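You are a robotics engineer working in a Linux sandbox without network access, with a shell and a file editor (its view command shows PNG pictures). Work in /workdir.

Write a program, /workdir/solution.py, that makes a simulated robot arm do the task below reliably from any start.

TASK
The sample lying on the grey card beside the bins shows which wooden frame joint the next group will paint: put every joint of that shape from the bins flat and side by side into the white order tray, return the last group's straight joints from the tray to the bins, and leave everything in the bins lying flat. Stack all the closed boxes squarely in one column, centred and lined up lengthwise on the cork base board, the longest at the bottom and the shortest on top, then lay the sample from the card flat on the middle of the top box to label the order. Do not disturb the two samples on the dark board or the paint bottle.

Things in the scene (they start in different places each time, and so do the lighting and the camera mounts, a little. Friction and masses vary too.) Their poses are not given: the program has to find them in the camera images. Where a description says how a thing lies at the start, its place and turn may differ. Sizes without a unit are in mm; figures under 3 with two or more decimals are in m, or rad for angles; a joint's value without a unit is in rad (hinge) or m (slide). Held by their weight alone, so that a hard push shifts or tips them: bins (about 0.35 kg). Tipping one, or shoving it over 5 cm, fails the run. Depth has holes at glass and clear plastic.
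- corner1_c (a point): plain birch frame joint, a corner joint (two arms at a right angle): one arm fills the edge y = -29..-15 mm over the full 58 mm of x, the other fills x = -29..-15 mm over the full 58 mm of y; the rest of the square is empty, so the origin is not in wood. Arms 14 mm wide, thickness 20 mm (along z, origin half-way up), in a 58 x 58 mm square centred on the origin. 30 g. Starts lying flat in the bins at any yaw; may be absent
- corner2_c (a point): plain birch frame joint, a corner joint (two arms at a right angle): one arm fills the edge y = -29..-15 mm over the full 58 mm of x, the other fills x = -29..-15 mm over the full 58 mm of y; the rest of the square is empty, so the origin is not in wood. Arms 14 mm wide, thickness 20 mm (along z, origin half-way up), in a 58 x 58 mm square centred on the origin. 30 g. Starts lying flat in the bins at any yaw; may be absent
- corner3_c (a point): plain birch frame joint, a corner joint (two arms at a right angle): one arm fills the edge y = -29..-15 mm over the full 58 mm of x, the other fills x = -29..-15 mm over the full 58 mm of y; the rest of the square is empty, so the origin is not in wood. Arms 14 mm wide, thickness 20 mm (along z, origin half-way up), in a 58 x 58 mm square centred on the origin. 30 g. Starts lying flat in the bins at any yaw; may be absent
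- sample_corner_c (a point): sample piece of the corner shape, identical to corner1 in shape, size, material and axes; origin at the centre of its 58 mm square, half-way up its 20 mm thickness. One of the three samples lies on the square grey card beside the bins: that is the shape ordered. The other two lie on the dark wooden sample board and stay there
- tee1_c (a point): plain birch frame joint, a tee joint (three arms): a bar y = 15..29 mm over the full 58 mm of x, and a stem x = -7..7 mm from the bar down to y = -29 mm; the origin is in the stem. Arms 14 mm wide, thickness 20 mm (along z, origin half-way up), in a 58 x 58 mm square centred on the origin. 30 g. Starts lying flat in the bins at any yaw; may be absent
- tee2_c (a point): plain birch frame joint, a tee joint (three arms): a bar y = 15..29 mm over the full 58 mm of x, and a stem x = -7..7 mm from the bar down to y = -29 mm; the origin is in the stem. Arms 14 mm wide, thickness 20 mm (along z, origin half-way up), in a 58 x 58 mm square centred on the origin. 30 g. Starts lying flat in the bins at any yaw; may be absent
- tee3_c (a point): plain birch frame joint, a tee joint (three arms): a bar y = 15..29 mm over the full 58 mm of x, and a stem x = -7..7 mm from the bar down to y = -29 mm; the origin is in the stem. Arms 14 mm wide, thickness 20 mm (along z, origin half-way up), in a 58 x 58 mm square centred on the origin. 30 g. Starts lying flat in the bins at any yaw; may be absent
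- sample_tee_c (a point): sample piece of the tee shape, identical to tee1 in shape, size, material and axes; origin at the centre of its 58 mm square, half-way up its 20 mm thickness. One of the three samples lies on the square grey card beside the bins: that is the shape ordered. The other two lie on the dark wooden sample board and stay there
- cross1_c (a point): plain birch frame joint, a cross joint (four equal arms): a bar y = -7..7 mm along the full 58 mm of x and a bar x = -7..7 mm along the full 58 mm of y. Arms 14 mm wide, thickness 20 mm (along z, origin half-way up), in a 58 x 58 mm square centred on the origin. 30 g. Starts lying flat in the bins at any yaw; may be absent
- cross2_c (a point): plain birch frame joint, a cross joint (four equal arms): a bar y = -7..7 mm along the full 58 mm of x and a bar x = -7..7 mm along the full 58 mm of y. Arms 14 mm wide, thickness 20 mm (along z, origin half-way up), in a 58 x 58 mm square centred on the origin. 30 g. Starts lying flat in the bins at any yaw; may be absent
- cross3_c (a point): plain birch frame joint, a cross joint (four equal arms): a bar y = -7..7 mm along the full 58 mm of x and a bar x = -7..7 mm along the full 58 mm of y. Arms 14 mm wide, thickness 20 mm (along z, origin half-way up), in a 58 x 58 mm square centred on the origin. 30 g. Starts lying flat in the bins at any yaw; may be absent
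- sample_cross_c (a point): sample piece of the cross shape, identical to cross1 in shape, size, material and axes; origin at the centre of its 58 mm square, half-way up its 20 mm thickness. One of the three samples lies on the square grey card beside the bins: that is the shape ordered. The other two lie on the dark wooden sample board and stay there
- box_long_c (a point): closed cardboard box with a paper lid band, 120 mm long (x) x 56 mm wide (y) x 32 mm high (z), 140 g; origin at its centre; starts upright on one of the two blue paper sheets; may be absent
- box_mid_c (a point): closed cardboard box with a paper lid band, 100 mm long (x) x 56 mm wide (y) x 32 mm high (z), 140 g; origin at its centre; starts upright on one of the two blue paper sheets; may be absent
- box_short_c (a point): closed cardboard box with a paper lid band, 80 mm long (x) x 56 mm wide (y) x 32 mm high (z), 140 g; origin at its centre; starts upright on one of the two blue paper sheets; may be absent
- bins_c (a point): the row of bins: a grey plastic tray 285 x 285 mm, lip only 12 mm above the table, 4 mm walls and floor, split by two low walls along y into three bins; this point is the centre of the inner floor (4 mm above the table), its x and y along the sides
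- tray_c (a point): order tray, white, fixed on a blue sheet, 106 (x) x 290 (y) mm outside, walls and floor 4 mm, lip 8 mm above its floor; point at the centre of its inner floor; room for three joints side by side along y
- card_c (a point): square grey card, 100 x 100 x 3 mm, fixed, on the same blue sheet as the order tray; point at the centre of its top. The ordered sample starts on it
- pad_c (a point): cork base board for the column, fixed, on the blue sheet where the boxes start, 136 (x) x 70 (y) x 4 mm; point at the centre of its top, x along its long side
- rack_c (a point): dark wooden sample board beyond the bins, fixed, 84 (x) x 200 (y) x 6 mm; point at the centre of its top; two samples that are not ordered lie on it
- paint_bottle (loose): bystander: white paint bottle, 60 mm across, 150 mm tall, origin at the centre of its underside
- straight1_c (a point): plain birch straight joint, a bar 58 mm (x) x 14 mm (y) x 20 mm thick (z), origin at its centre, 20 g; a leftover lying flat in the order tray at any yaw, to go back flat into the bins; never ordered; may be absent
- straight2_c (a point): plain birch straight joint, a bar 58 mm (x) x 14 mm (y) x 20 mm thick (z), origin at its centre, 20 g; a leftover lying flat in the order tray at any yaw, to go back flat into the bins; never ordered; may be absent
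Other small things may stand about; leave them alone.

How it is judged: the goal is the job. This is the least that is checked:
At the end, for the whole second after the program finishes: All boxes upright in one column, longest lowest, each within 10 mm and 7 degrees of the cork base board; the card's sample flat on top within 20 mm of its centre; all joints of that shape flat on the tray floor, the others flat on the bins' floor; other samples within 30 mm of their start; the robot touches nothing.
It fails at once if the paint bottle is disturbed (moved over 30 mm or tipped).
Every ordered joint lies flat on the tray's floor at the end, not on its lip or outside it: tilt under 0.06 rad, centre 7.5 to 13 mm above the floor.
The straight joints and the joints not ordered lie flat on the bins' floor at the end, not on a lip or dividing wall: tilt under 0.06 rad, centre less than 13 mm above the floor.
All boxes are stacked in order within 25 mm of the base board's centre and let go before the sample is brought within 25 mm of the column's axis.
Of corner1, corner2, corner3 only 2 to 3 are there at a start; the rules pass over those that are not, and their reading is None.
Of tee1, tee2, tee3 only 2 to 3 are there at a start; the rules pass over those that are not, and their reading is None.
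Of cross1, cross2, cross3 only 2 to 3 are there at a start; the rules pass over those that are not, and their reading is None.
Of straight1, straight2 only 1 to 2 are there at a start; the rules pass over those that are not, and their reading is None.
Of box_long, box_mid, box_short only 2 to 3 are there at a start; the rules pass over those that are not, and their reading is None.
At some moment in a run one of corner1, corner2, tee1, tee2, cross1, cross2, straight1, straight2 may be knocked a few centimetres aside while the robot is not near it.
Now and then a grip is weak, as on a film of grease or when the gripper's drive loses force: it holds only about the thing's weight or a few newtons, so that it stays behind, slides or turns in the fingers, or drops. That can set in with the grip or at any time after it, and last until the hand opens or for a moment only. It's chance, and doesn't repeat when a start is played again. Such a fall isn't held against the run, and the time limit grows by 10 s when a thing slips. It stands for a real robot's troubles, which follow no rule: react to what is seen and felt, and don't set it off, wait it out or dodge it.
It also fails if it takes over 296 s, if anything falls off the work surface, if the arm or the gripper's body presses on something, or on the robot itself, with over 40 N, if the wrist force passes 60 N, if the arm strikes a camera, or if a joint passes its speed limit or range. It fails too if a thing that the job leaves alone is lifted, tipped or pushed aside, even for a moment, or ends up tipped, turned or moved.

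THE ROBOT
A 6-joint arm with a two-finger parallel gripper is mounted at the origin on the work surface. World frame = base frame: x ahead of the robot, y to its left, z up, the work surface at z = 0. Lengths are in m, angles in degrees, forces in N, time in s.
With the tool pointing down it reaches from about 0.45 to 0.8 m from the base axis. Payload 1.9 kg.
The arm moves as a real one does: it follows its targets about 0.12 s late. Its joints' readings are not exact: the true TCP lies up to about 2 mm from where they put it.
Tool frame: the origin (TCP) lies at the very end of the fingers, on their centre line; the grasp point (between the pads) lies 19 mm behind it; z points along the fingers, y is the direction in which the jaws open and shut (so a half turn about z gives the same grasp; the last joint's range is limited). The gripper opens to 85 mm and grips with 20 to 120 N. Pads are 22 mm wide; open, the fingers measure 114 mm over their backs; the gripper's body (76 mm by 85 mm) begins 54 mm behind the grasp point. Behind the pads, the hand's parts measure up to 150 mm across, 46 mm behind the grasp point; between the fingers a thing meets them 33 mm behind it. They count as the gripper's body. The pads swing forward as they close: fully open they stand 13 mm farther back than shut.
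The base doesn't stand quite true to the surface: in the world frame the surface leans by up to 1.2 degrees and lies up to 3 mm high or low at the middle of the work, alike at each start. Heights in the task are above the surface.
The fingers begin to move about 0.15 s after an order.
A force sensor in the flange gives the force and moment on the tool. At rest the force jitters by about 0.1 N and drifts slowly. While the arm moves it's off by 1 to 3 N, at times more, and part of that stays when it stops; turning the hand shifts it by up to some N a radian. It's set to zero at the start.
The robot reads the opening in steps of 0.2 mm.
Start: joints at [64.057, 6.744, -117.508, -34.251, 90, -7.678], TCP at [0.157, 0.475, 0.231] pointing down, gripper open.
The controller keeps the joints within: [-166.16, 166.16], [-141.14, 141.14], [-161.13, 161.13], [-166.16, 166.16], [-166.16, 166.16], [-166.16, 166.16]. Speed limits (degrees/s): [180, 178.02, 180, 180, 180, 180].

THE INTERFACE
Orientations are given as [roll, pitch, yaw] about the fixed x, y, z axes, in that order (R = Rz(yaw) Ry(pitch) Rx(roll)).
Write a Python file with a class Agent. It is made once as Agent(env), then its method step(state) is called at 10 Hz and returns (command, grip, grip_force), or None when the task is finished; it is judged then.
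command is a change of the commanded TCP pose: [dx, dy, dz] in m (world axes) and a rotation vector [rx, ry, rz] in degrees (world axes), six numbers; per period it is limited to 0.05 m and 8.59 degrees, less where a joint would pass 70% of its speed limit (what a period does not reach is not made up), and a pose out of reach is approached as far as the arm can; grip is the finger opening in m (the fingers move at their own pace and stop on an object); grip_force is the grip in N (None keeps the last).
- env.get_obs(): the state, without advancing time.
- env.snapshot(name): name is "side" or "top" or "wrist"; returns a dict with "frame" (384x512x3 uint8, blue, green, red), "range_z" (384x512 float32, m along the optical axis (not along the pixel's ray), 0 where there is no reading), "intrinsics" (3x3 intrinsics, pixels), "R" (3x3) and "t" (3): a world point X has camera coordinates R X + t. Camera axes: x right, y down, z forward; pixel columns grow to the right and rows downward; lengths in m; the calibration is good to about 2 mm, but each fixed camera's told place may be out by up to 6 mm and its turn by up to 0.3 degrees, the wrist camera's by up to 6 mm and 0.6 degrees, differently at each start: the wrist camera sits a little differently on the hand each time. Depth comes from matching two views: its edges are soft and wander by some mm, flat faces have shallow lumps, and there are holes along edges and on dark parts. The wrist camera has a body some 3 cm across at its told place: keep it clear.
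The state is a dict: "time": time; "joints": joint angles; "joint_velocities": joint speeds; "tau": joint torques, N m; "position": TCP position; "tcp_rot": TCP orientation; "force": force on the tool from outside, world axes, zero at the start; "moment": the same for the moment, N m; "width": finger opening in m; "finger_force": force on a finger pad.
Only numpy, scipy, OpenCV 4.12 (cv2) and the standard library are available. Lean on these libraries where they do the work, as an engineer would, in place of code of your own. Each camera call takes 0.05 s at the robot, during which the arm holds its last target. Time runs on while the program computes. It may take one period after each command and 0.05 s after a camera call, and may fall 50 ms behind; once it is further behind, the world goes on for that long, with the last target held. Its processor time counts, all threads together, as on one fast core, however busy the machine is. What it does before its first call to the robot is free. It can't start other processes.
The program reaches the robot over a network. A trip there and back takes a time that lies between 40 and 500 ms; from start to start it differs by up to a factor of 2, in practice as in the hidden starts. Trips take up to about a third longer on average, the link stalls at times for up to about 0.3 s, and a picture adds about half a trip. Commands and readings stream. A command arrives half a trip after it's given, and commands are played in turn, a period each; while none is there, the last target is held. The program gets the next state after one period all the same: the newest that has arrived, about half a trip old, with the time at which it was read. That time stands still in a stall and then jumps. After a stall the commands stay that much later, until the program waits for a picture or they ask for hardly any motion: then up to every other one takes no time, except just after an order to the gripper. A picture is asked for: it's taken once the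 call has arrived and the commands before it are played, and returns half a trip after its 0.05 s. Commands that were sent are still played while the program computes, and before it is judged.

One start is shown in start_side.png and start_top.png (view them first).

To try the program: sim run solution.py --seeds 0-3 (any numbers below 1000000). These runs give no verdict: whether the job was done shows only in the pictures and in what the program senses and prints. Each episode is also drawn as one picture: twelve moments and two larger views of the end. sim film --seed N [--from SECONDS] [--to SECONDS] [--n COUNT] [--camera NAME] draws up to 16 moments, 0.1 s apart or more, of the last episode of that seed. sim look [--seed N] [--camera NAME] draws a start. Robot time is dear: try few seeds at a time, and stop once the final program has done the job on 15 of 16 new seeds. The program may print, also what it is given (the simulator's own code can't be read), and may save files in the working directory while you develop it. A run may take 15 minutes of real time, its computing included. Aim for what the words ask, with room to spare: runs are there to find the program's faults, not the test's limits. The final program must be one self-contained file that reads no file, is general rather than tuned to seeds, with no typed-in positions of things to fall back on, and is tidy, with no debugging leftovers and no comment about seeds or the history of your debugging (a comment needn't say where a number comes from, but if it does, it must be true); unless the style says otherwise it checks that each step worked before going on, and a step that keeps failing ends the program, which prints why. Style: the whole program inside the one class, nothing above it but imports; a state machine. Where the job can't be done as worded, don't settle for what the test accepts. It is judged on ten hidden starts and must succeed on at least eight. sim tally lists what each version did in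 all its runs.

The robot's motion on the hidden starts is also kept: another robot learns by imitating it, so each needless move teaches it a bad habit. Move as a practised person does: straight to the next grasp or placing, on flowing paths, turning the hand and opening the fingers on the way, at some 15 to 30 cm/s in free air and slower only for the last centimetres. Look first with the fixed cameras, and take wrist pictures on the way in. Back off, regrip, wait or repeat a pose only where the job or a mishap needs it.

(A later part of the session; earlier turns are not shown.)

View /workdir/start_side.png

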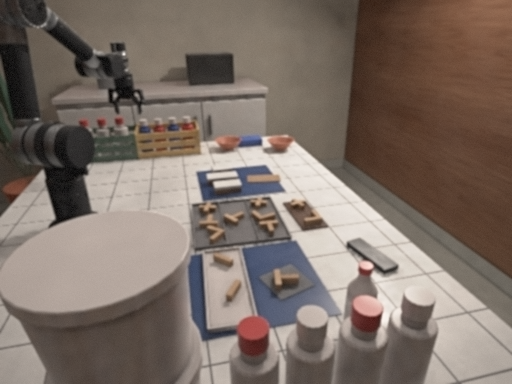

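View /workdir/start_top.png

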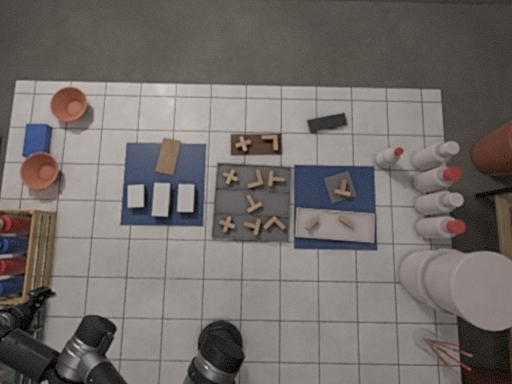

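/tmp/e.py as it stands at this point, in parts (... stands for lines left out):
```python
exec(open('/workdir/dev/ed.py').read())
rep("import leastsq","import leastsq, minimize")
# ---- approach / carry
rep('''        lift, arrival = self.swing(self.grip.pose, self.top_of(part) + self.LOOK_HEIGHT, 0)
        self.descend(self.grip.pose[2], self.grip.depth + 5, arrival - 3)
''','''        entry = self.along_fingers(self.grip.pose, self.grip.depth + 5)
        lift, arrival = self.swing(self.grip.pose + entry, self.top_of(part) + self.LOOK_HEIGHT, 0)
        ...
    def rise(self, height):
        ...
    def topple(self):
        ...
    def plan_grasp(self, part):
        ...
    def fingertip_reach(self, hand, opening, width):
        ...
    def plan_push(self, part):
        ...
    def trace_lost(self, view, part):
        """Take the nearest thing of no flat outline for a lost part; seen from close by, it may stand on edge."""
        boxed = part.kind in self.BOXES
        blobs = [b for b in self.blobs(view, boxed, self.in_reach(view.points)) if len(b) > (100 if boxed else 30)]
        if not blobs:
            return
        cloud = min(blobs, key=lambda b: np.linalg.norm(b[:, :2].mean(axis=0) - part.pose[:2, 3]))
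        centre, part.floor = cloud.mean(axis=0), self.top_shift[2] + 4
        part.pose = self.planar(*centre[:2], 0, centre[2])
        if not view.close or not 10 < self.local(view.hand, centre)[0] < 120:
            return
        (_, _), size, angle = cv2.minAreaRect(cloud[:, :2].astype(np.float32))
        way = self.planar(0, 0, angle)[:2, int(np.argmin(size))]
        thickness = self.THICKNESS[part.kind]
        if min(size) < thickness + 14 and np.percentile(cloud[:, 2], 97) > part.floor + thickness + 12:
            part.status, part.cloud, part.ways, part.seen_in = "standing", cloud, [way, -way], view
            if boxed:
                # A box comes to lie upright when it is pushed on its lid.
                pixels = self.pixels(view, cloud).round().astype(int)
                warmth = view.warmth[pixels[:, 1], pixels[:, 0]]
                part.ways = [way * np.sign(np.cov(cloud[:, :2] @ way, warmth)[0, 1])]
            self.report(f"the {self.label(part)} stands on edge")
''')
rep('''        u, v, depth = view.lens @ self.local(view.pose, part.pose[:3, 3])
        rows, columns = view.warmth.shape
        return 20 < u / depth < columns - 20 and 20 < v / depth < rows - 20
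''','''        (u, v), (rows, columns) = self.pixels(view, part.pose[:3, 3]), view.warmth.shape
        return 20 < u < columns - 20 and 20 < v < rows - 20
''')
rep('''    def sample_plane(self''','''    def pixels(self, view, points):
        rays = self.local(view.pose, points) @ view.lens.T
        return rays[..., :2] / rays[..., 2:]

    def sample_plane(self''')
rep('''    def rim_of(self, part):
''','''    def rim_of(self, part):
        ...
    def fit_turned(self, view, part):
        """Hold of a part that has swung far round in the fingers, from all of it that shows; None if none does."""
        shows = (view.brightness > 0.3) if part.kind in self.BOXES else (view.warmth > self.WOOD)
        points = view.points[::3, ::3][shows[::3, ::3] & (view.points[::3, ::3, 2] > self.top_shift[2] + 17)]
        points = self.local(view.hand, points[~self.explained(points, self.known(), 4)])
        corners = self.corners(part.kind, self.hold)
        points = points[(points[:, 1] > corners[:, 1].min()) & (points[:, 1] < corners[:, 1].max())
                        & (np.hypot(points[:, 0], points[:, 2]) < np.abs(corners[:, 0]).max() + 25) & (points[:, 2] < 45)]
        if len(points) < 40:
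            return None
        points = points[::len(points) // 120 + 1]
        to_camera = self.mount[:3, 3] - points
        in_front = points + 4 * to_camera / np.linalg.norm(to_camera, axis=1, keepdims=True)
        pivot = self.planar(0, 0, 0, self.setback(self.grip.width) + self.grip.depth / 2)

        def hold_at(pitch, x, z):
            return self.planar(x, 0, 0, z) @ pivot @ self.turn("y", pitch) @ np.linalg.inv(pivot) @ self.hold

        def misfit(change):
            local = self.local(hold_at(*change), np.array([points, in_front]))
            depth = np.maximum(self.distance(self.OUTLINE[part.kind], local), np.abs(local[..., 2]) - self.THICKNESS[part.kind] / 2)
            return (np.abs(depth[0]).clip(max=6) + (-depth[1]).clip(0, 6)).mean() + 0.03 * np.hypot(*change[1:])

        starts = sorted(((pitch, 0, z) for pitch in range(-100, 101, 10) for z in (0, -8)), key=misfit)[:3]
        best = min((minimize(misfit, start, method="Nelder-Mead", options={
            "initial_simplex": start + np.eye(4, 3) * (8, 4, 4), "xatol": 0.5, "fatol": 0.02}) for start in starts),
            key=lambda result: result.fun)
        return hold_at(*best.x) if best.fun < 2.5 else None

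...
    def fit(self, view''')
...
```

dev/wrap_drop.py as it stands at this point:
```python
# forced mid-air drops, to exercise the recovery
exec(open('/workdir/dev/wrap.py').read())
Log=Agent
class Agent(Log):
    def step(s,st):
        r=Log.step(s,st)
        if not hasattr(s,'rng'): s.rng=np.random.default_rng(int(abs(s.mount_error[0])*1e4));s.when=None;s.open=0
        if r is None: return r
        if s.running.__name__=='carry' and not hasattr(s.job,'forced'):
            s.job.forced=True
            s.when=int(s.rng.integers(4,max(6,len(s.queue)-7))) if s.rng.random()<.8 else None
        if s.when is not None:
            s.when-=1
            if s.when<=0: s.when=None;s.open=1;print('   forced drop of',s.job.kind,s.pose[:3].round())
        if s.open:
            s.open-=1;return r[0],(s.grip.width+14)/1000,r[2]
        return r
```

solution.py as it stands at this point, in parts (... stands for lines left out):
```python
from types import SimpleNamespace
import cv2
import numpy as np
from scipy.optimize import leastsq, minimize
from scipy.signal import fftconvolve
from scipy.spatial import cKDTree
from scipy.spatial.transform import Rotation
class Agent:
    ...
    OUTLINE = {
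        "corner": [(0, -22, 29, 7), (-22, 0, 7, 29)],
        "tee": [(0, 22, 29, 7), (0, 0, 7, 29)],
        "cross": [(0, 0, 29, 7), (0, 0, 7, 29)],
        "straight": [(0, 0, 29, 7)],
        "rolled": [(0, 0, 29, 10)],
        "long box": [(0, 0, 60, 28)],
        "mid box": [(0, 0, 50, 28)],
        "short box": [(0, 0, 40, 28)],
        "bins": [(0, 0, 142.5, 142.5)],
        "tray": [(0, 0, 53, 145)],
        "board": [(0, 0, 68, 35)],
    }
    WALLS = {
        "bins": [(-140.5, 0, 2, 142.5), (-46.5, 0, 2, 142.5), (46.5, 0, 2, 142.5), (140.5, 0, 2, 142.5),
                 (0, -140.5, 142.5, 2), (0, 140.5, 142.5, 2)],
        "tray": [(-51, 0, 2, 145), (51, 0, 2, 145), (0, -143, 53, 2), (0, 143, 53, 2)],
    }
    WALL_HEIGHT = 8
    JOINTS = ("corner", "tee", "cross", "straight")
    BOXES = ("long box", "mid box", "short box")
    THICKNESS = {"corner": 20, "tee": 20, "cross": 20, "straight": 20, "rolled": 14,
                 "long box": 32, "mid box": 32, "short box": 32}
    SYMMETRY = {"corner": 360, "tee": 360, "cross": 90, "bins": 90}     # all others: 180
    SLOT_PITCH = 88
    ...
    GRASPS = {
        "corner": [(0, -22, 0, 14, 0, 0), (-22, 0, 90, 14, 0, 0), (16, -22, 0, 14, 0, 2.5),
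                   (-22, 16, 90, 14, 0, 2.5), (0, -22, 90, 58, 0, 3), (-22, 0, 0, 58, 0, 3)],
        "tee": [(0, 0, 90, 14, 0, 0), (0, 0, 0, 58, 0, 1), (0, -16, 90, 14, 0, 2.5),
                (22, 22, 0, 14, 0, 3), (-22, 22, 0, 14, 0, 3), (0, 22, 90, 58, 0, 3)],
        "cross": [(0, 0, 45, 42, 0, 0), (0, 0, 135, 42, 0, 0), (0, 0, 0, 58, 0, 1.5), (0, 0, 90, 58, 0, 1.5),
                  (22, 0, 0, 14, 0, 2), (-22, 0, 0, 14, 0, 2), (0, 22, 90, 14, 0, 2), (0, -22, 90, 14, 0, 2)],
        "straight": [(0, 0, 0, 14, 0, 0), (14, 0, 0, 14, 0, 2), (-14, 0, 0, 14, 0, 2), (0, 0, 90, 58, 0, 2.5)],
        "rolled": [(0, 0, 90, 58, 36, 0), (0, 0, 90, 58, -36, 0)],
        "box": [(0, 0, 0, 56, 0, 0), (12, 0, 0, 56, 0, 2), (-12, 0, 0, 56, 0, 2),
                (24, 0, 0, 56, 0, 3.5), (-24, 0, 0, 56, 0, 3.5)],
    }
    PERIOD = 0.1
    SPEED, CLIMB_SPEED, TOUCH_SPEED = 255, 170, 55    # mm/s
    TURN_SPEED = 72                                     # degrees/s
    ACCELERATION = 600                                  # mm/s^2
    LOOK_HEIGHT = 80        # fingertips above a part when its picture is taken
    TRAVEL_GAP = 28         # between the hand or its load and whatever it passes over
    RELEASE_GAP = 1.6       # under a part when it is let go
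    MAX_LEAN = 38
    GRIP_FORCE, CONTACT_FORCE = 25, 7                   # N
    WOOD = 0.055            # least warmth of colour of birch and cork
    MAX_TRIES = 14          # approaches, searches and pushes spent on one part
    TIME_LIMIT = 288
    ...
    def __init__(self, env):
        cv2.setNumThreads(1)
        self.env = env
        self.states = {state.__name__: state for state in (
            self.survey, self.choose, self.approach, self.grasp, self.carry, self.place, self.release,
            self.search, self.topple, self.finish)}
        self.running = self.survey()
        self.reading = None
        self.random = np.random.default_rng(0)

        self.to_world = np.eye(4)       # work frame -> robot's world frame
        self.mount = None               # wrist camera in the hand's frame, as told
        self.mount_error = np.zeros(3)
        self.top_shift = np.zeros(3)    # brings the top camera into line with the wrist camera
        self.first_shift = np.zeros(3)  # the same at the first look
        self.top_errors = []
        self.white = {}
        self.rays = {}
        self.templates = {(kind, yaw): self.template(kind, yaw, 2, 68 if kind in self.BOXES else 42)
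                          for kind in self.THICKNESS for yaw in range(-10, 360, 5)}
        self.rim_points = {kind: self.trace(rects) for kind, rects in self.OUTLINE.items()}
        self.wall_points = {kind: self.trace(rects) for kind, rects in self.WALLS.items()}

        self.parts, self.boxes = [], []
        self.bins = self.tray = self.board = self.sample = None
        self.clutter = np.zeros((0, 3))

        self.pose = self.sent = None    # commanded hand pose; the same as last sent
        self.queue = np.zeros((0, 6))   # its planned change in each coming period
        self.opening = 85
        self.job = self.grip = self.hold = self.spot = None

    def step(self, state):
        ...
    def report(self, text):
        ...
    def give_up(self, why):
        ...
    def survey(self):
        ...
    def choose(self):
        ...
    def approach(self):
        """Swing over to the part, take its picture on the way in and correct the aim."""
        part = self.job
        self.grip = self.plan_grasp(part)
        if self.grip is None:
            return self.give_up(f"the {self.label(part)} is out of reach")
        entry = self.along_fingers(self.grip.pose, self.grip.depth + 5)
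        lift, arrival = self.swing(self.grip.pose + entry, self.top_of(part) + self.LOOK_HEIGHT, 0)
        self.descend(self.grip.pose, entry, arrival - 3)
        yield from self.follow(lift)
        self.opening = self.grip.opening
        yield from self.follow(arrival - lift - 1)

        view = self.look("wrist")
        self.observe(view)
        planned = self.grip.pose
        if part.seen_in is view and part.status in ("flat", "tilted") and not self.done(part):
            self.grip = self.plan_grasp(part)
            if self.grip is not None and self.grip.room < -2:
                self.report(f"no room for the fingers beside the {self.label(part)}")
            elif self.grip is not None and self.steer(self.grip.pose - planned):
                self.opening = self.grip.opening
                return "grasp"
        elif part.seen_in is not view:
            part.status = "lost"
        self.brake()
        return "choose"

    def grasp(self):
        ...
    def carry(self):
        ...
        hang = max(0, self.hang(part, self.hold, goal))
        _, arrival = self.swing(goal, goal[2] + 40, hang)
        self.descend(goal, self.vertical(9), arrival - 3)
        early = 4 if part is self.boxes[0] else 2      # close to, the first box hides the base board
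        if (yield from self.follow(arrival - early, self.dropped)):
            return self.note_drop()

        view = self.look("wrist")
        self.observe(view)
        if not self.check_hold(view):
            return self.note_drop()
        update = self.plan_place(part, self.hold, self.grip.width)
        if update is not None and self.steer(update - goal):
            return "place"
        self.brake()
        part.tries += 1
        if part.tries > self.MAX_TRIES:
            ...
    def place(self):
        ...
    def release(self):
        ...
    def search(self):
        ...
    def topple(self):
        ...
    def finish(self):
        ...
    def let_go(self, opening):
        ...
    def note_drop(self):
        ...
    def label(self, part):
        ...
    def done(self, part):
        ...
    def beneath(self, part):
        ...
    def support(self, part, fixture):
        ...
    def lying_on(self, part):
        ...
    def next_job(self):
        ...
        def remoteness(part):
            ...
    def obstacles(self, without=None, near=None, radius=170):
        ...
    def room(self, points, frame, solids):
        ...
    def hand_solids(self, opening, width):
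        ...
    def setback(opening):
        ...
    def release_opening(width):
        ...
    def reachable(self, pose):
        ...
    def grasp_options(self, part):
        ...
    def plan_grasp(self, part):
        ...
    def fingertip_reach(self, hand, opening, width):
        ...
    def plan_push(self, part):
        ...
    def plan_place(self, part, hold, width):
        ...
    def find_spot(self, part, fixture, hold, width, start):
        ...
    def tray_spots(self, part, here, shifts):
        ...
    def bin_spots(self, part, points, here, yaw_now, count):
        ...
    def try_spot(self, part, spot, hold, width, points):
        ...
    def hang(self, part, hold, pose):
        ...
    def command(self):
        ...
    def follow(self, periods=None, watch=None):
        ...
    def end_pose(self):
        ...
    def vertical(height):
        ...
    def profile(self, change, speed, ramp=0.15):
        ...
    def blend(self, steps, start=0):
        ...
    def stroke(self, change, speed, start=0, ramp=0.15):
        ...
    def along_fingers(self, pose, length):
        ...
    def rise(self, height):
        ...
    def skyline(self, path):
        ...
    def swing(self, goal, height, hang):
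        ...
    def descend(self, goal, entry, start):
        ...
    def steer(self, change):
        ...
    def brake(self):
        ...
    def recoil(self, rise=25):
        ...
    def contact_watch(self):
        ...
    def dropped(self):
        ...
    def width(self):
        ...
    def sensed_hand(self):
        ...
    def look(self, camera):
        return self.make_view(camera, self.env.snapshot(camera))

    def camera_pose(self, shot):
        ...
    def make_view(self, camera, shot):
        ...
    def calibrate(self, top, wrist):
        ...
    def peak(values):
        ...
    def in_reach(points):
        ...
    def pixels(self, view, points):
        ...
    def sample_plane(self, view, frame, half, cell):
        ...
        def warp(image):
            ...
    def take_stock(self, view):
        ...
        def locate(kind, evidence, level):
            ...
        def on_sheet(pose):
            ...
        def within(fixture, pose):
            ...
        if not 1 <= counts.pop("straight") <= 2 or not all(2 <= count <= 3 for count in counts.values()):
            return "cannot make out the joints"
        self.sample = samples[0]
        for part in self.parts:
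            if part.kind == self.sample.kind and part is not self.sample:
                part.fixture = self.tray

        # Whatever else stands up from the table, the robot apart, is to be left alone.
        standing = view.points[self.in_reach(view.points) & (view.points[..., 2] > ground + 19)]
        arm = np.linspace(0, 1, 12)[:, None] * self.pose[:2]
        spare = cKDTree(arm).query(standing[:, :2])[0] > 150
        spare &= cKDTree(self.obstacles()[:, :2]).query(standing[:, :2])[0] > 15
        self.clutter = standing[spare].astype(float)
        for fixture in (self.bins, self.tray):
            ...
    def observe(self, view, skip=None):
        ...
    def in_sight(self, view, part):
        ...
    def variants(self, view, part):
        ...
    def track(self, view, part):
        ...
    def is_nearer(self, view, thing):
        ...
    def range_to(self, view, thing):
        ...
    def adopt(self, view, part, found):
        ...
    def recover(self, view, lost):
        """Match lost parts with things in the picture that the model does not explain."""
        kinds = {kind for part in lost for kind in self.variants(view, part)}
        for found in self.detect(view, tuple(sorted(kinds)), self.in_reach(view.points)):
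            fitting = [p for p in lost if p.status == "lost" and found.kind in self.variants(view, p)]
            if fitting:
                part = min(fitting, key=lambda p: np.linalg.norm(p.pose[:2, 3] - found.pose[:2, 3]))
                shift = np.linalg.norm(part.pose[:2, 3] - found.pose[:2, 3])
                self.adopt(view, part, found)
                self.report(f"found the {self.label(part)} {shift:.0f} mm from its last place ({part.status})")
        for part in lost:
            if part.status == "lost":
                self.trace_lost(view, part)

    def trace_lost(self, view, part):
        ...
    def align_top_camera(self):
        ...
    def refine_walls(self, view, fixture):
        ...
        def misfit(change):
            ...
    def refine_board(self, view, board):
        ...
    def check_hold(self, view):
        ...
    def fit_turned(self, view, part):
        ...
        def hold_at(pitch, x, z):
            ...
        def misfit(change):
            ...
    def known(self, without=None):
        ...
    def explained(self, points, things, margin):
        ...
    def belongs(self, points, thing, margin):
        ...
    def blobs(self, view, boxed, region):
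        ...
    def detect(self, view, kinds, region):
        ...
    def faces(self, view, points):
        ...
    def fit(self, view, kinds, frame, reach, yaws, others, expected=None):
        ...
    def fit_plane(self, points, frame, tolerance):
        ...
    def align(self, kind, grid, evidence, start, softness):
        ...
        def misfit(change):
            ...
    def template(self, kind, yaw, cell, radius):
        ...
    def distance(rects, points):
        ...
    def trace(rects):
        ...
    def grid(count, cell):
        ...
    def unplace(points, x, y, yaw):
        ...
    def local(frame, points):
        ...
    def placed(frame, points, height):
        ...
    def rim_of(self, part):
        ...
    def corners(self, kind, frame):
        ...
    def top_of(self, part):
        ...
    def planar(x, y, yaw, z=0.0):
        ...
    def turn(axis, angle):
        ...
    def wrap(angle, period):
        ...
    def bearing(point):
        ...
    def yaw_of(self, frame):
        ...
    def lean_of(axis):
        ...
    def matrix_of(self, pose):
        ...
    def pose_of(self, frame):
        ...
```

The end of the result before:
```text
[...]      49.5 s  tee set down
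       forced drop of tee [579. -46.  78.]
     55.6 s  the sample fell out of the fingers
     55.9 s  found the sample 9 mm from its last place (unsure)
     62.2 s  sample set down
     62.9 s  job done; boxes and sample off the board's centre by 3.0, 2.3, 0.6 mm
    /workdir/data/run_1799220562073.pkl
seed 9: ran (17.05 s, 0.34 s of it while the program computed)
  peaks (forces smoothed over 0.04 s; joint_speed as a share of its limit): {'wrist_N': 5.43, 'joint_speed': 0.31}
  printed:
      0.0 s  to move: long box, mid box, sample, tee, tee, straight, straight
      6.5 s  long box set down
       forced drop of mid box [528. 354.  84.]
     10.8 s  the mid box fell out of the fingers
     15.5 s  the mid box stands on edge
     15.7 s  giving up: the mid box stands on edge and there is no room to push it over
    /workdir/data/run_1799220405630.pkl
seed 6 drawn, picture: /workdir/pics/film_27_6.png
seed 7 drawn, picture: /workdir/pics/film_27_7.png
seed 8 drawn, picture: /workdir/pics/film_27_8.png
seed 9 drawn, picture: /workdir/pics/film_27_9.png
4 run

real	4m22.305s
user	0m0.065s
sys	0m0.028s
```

```bash
cd /workdir; export OMP_NUM_THREADS=1 OPENBLAS_NUM_THREADS=1; python3 dev/rv.py data/run_1799220438628.pkl 24 32 >/dev/null; cp pics/a.png /tmp/1.png; python3 dev/rv.py data/run_1799220537608.pkl 50 60 >/dev/null; cp pics/a.png /tmp/2.png;  python3 dev/rv.py data/run_1799220405630.pkl 8 17 > /dev/null; cp pics/a.png /tmp/3.png; python3 dev/rv.py data/run_1799220562073.pkl 4 12 >/dev/null; cp pics/a.png /tmp/4.png; python3 -c "
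import cv2,numpy as np
cv2.imwrite('pics/a.png',np.vstack([cv2.imread('/tmp/%d.png'%i) for i in (1,2)]));cv2.imwrite('pics/c.png',np.vstack([cv2.imread('/tmp/%d.png'%i) for i in (3,4)]))"
```

View /workdir/pics/a.png

View /workdir/pics/c.png

```text
Traceback (most recent call last):
  File "/workdir/dev/rv.py", line 16, in <module>
    else: im=draw(a,v,p['frame'],1)
             ~~~~^^^^^^^^^^^^^^^^^^
  File "/workdir/dev/off.py", line 13, in draw
    if p.status!='held': dots(a.rim_of(p)[::2],{'bins':(255,0,0),'tray':(0,0,255),'board':(255,0,255)}[p.fixture.kind] if p.status=='flat' else (0,140,255))
                              ~~~~~~~~^^^
  File "/workdir/solution.py", line 1363, in rim_of
    return part.cloud
           ^^^^^^^^^^
AttributeError: 'types.SimpleNamespace' object has no attribute 'cloud'
Traceback (most recent call last):
  File "/workdir/dev/rv.py", line 16, in <module>
    else: im=draw(a,v,p['frame'],1)
             ~~~~^^^^^^^^^^^^^^^^^^
  File "/workdir/dev/off.py", line 13, in draw
    if p.status!='held': dots(a.rim_of(p)[::2],{'bins':(255,0,0),'tray':(0,0,255),'board':(255,0,255)}[p.fixture.kind] if p.status=='flat' else (0,140,255))
                              ~~~~~~~~^^^
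  File "/workdir/solution.py", line 1363, in rim_of
    return part.cloud
           ^^^^^^^^^^
AttributeError: 'types.SimpleNamespace' object has no attribute 'cloud'
Traceback (most recent call last):
  File "/workdir/dev/rv.py", line 16, in <module>
    else: im=draw(a,v,p['frame'],1)
             ~~~~^^^^^^^^^^^^^^^^^^
  File "/workdir/dev/off.py", line 13, in draw
    if p.status!='held': dots(a.rim_of(p)[::2],{'bins':(255,0,0),'tray':(0,0,255),'board':(255,0,255)}[p.fixture.kind] if p.status=='flat' else (0,140,255))
                              ~~~~~~~~^^^
  File "/workdir/solution.py", line 1363, in rim_of
    return part.cloud
           ^^^^^^^^^^
AttributeError: 'types.SimpleNamespace' object has no attribute 'cloud'
Traceback (most recent call last):
  File "<string>", line 3, in <module>
    cv2.imwrite('pics/a.png',np.vstack([cv2.imread('/tmp/%d.png'%i) for i in (1,2)]));cv2.imwrite('pics/c.png',np.vstack([cv2.imread('/tmp/%d.png'%i) for i in (3,4)]))
                                                                                                               ~~~~~~~~~^^^^^^^^^^^^^^^^^^^^^^^^^^^^^^^^^^^^^^^^^^^^^^
ValueError: all the input array dimensions except for the concatenation axis must match exactly, but along dimension 1, the array at index 0 has size 1995 and the array at index 1 has size 2048
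```

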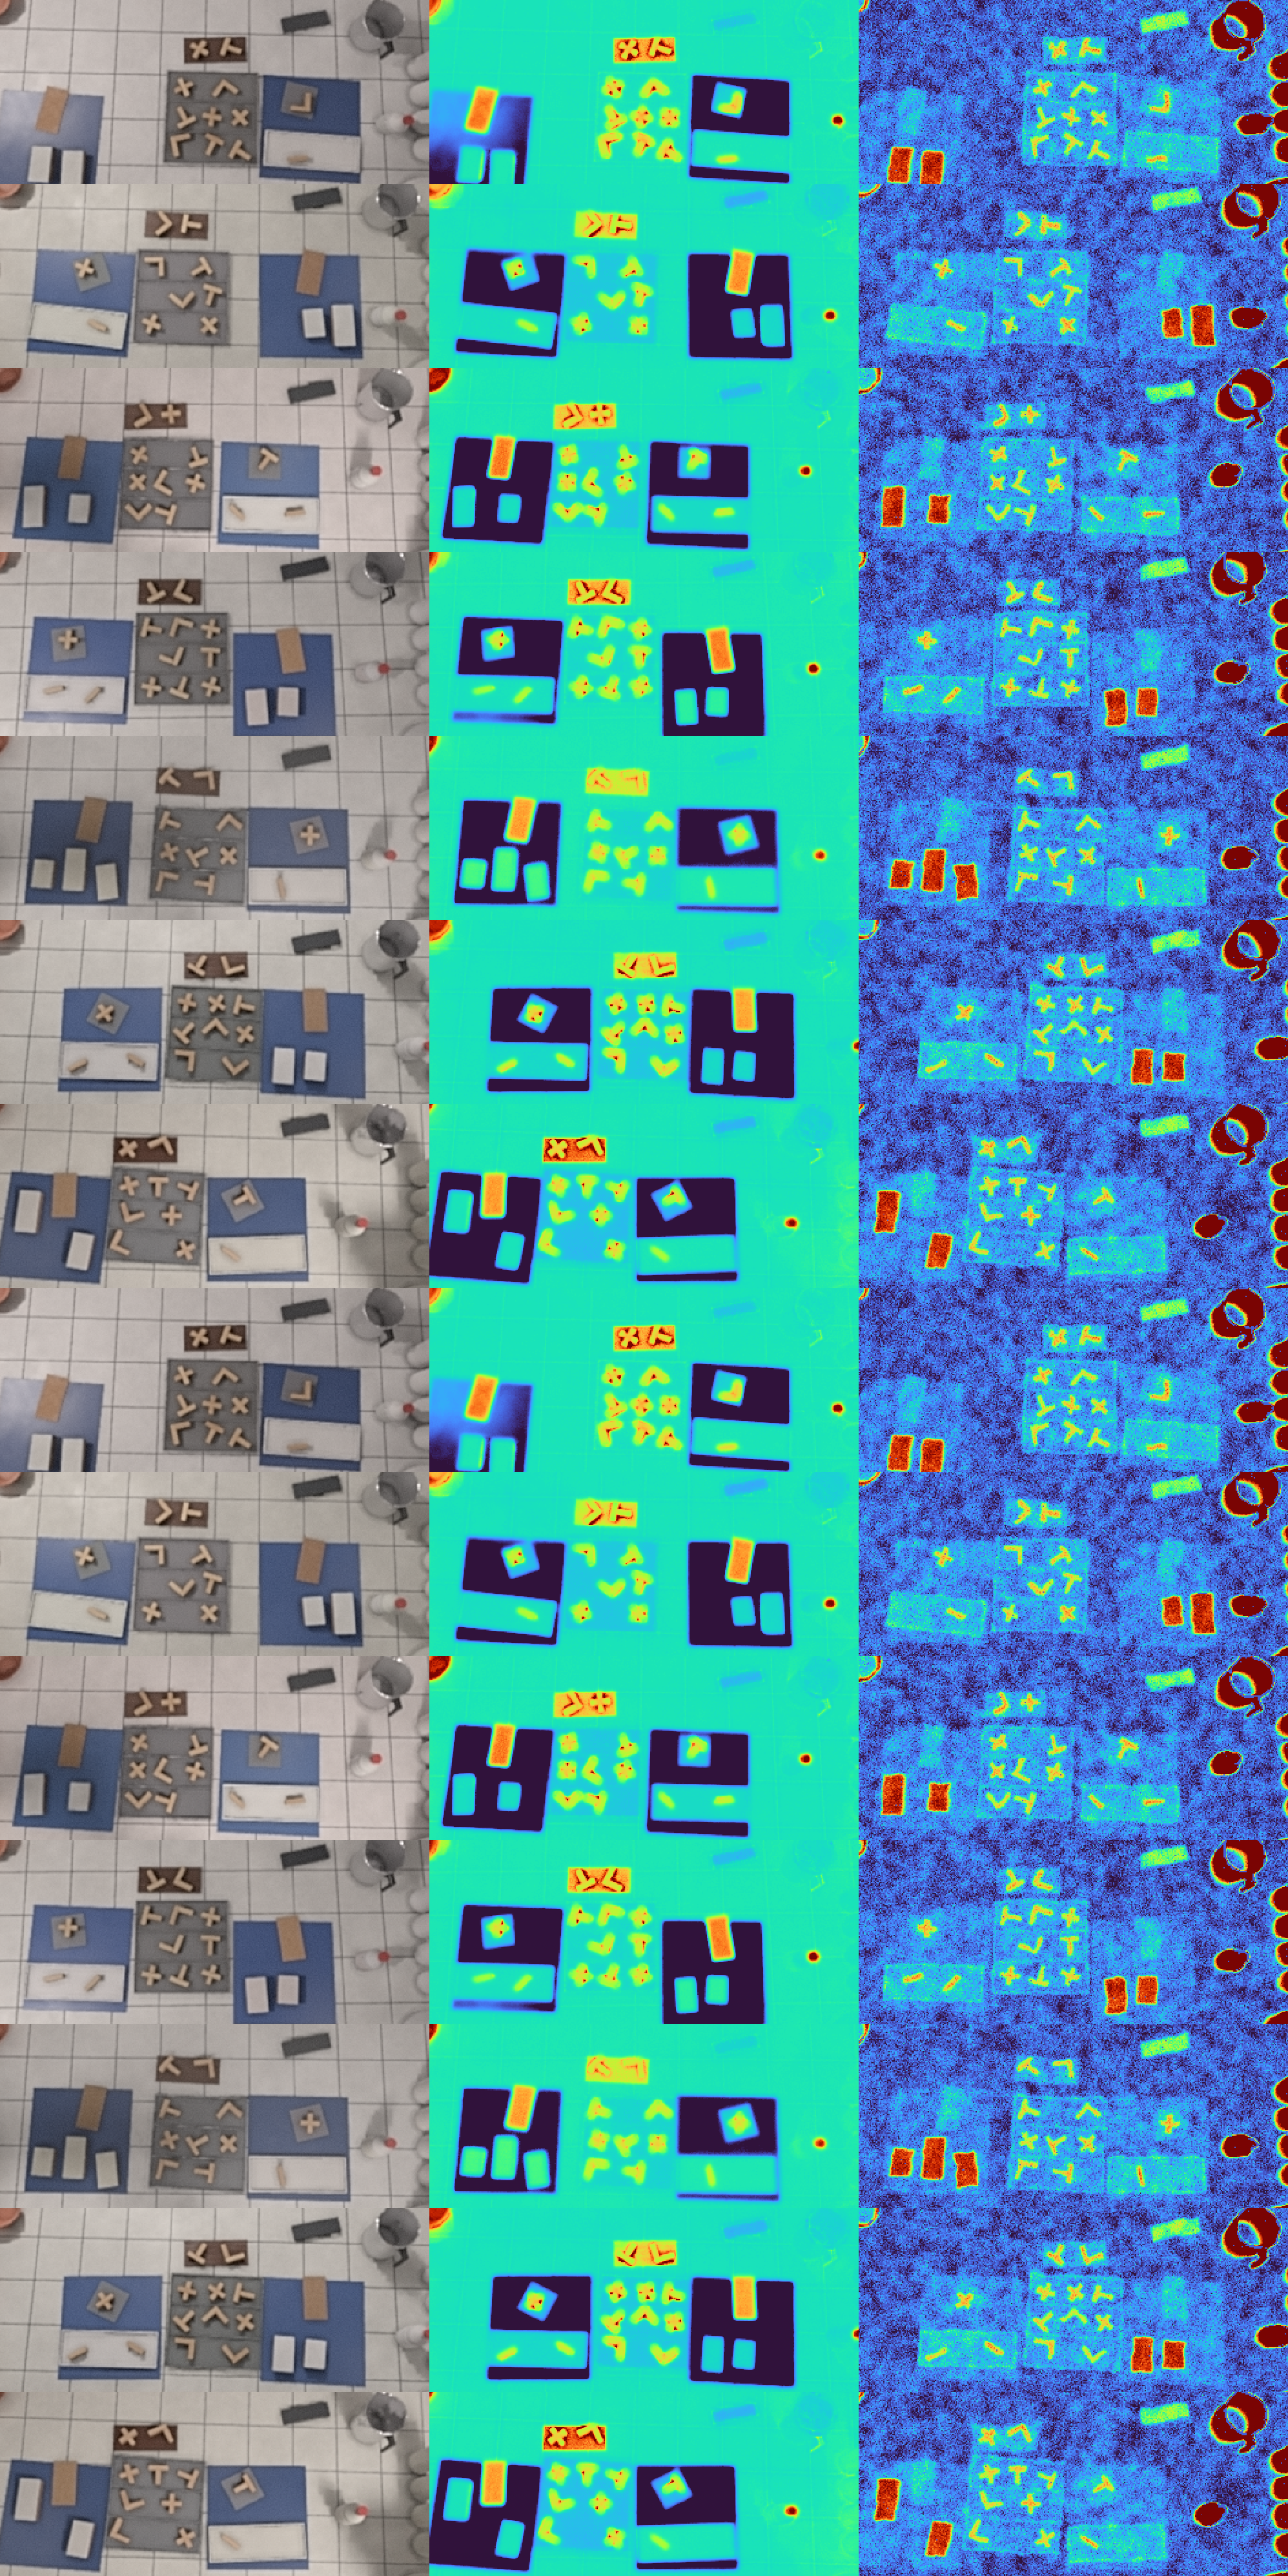

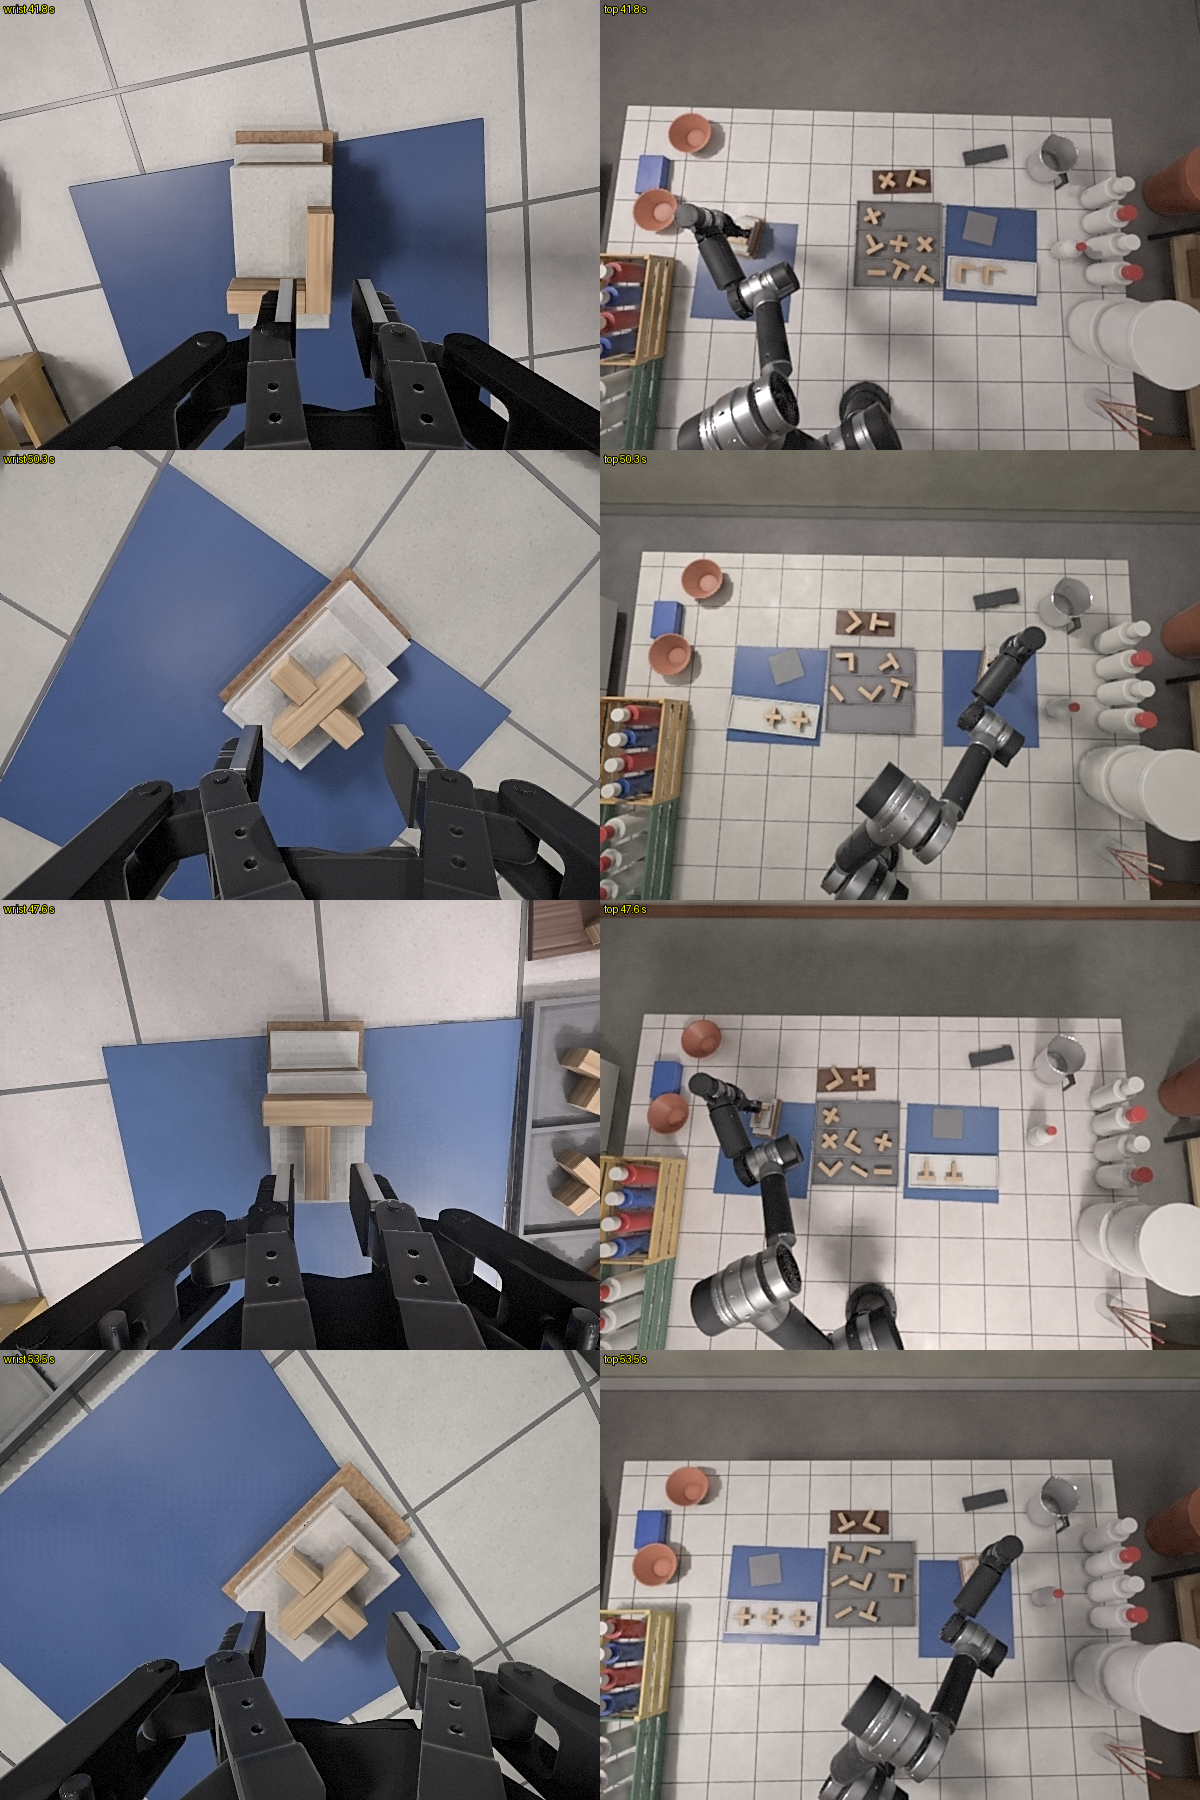

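```bash
cd /workdir; export OMP_NUM_THREADS=1 OPENBLAS_NUM_THREADS=1; rm -f pics/a.png pics/c.png; sed -i "s/if p.status!='held': dots/if p.status not in('held','standing'): dots/" dev/off.py; cat > dev/multi.sh <<'E'
# multi.sh file t0 t1 [file t0 t1 ...]
i=0; while [ $# -gt 0 ]; do python3 dev/rv.py data/run_$1.pkl $2 $3 >/dev/null; cp pics/a.png /tmp/m$i.png; i=$((i+1)); shift 3; done
python3 -c "
import cv2,numpy as np
cv2.imwrite('pics/a.png',cv2.resize(np.vstack([cv2.imread('/tmp/m%d.png'%i) for i in range($i)]),None,fx=.75,fy=.75,interpolation=3))"
E
bash dev/multi.sh 1799220438628 26 32 1799220537608 52.5 60 1799220405630 10 17 1799220562073 4.5 9
```

View /workdir/pics/a.png

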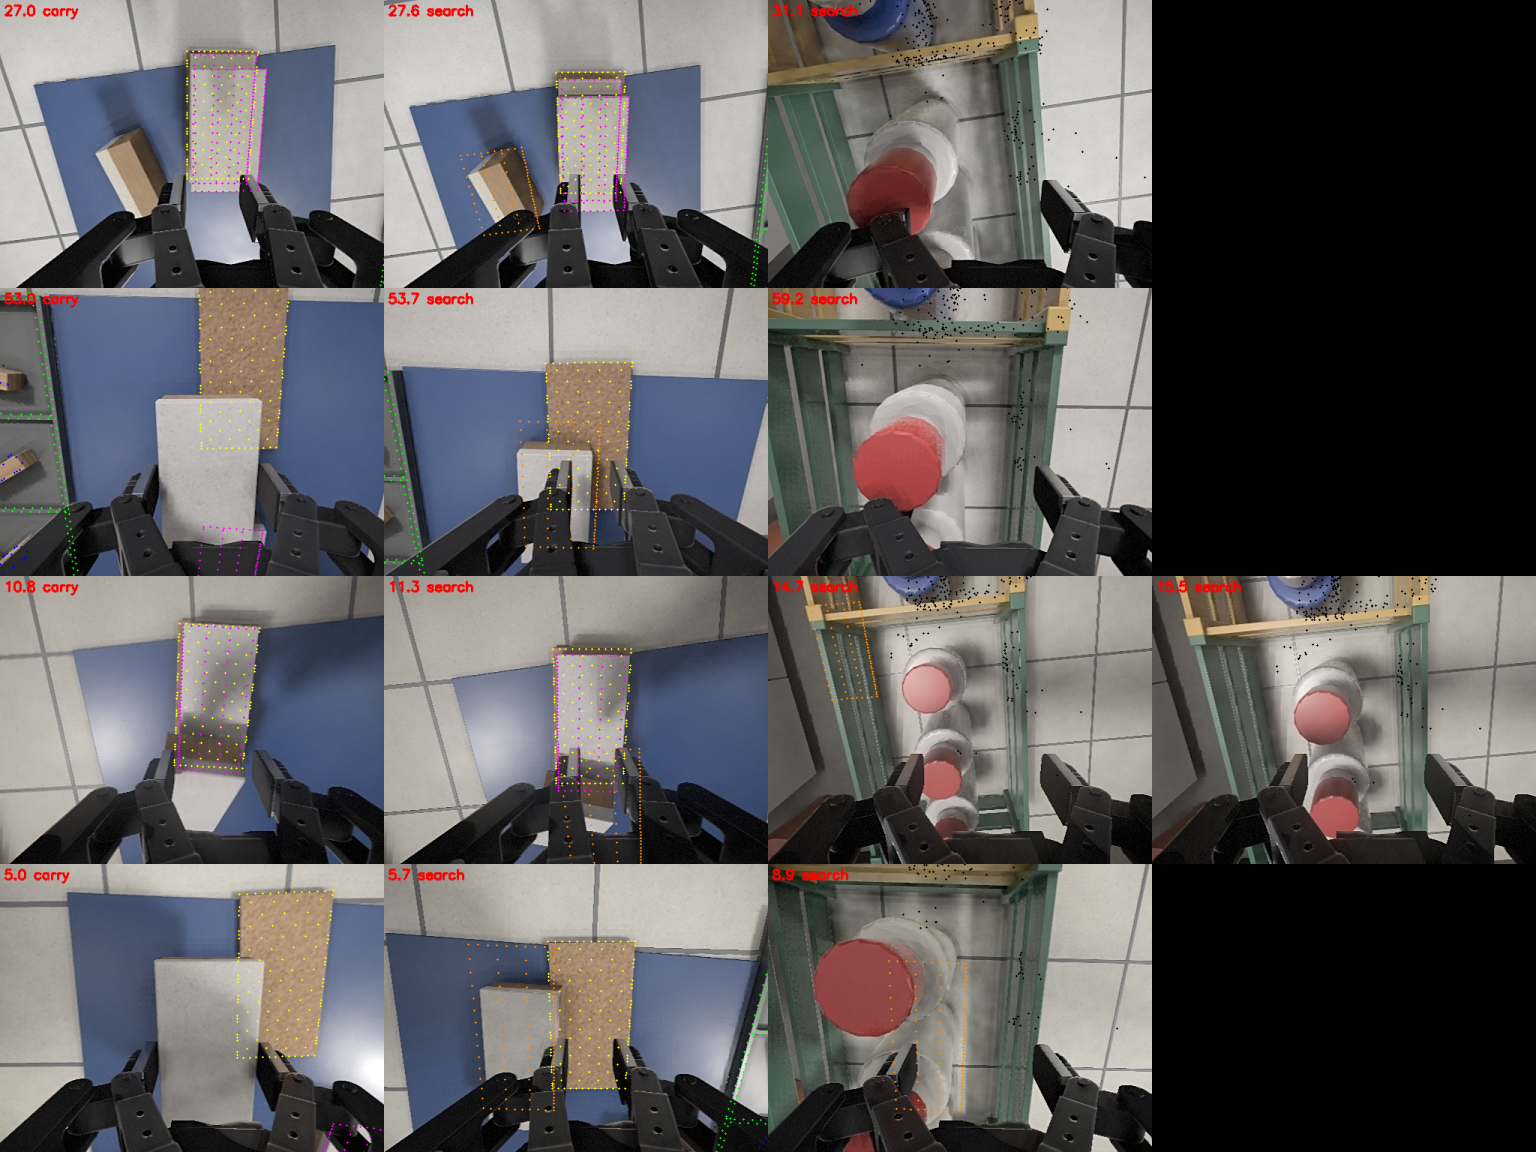

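```bash
cd /workdir; export OMP_NUM_THREADS=1 OPENBLAS_NUM_THREADS=1; cat > /tmp/e.py <<'E'
exec(open('/workdir/dev/ed.py').read())
rep("self.detect(view, tuple(sorted(kinds)), self.in_reach(view.points))","self.detect(view, tuple(sorted(kinds)), self.in_work_area(view.points))")
rep('''        blobs = [b for b in self.blobs(view, boxed, self.in_reach(view.points)) if len(b) > (100 if boxed else 30)]
''','''        nearby = np.linalg.norm(view.points[..., :2] - part.pose[:2, 3], axis=-1) < 200
        blobs = self.blobs(view, boxed, nearby & self.in_work_area(view.points))
        blobs = [blob for blob in blobs if len(blob) > (100 if boxed else 30)]
''')
rep('''    def pixels(self''','''    def in_work_area(self, points):
        return self.in_reach(points) & (self.distance([self.work_area], points) < 0)

    def pixels(self''')
rep('''        # Whatever else stands up''','''        extent = np.vstack([self.obstacles()[:, :2], self.placed(self.board.pose, self.rim_points["board"], 0)[:, :2]])
        low, high = extent.min(axis=0) - 90, extent.max(axis=0) + 90
        self.work_area = (*(low + high) / 2, *(high - low) / 2)

        # Whatever else stands up''')
rep("        self.clutter = np.zeros((0, 3))\n\n","        self.clutter = np.zeros((0, 3))\n        self.work_area = None           # rectangle around all of the above\n\n")
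rep('''        view = self.look("wrist")
        self.observe(view)
        if not self.check_hold(view):
            return self.note_drop()
''','''        view = self.look("wrist")
        if self.dropped() or not self.check_hold(view):
            return self.note_drop()
        self.observe(view)
''')
rep('''        return self.make_view(camera, self.env.snapshot(camera))''','''        shot = self.env.snapshot(camera)
        self.reading = self.env.get_obs()
        return self.make_view(camera, shot)''')
# a fallen part may show its face in several pieces; the pads are not part of a box
rep("(points[:, 1] > corners[:, 1].min()) & (points[:, 1] < corners[:, 1].max())","(points[:, 1] > corners[:, 1].min() + 2) & (points[:, 1] < corners[:, 1].max() - 2)")
save()
E
python3 /tmp/e.py
cat > dev/wrap_edge.py <<'E'
# staged awkward landings, to exercise the recovery
exec(open('/workdir/dev/wrap.py').read())
Log=Agent
class Agent(Log):
    def carry(s):
        p=s.job;s.n=getattr(s,'n',0)
        if not hasattr(p,'forced') and p is not s.sample and (p.kind not in s.BOXES or p is s.boxes[-1]):
            p.forced=True;box=p.kind in s.BOXES
            g=s.pose.copy() if box else s.plan_place(p,s.hold,s.grip.width)
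            b=s.bearing(g);sg=1 if g[1]>0 else -1
            if box or p.kind=='straight': g[3]=b
            else: g[3]=b+90*(1 if s.pose[3]>b else -1);sg=1 if s.pose[3]>b else -1
            g[4:]=-sg*np.array([np.cos(np.radians(b)),np.sin(np.radians(b))])*(-1)*(68 if box else 74)
            g[2]=s.top_shift[2]+(82 if box else 62)
            s.swing(g,g[2]+15,25);yield from s.follow();s.stroke(s.vertical(g[2]-s.pose[2]),60);yield from s.follow()
            yield;yield
            print('   staged',p.kind)
            s.opening=min(85,s.grip.width+40)
            for i in range(7): yield
            p.pose=s.sensed_hand()@s.hold;p.status='lost'
            s.stroke(s.vertical(60),150);s.stroke(np.r_[0,0,0,0,-s.pose[4:]],150,3);yield from s.follow()
            return 'choose'
        return (yield from Log.carry(s))
E
time sim run dev/wrap_edge.py --seeds 8-10
```

```text
seed 8: stopped at 40.57 s: the arm or the gripper's body pressed on something with over 40 N (gripper body on cross3_c0) (40.57 s, 0.42 s of it while the program computed)
  peaks (forces smoothed over 0.04 s; joint_speed as a share of its limit): {'wrist_N': 47.77, 'joint_speed': 0.7}
  printed:
      0.0 s  to move: long box, mid box, tee, tee, sample, straight
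      6.6 s  long box set down
       staged mid box
     14.6 s  found the mid box 22 mm from its last place (flat)
     19.2 s  the cross has moved
     19.4 s  mid box set down
       staged tee
     29.1 s  the tee stands on edge
     33.5 s  found the tee 12 mm from its last place (flat)
       staged straight
seed 9: stopped at 56.93 s: the force at the wrist passed 60 N (56.93 s, 0.49 s of it while the program computed)
  peaks (forces smoothed over 0.04 s; joint_speed as a share of its limit): {'wrist_N': 63.46, 'joint_speed': 0.7}
  printed:
      0.0 s  to move: long box, mid box, sample, tee, tee, straight, straight
      6.8 s  long box set down
       staged mid box
     14.6 s  found the mid box 23 mm from its last place (flat)
     19.3 s  mid box set down
       staged tee
     28.3 s  found the tee 35 mm from its last place (tilted)
     33.6 s  tee set down
       staged straight
     42.6 s  found the rolled 29 mm from its last place (flat)
     44.5 s  no room for the fingers beside the rolled
     46.1 s  no room for the fingers beside the rolled
     46.5 s  no room for the fingers beside the rolled
     48.1 s  no room for the fingers beside the rolled
     51.7 s  the straight has slid 0 mm and turned 52 degrees in the fingers
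     52.6 s  the straight has slid 3 mm and turned 38 degrees in the fingers
     54.7 s  rolled set down, but it is not right yet
     56.8 s  the fingers touched something above the rolled
seed 10: stopped at 7.51 s: the arm or the gripper's body pressed on something with over 40 N (gripper body on cross2_c2) (7.51 s, 0.47 s of it while the program computed)
  peaks (forces smoothed over 0.04 s; joint_speed as a share of its limit): {'wrist_N': 41.35, 'joint_speed': 0.45}
  printed:
      0.0 s  to move: mid box, short box, cross, sample, cross, straight, cross
       staged straight
seed 8 drawn, picture: /workdir/pics/film_30_8.png
seed 9 drawn, picture: /workdir/pics/film_30_9.png
seed 10 drawn, picture: /workdir/pics/film_30_10.png
3 run

real	3m14.148s
user	0m0.070s
sys	0m0.008s
```

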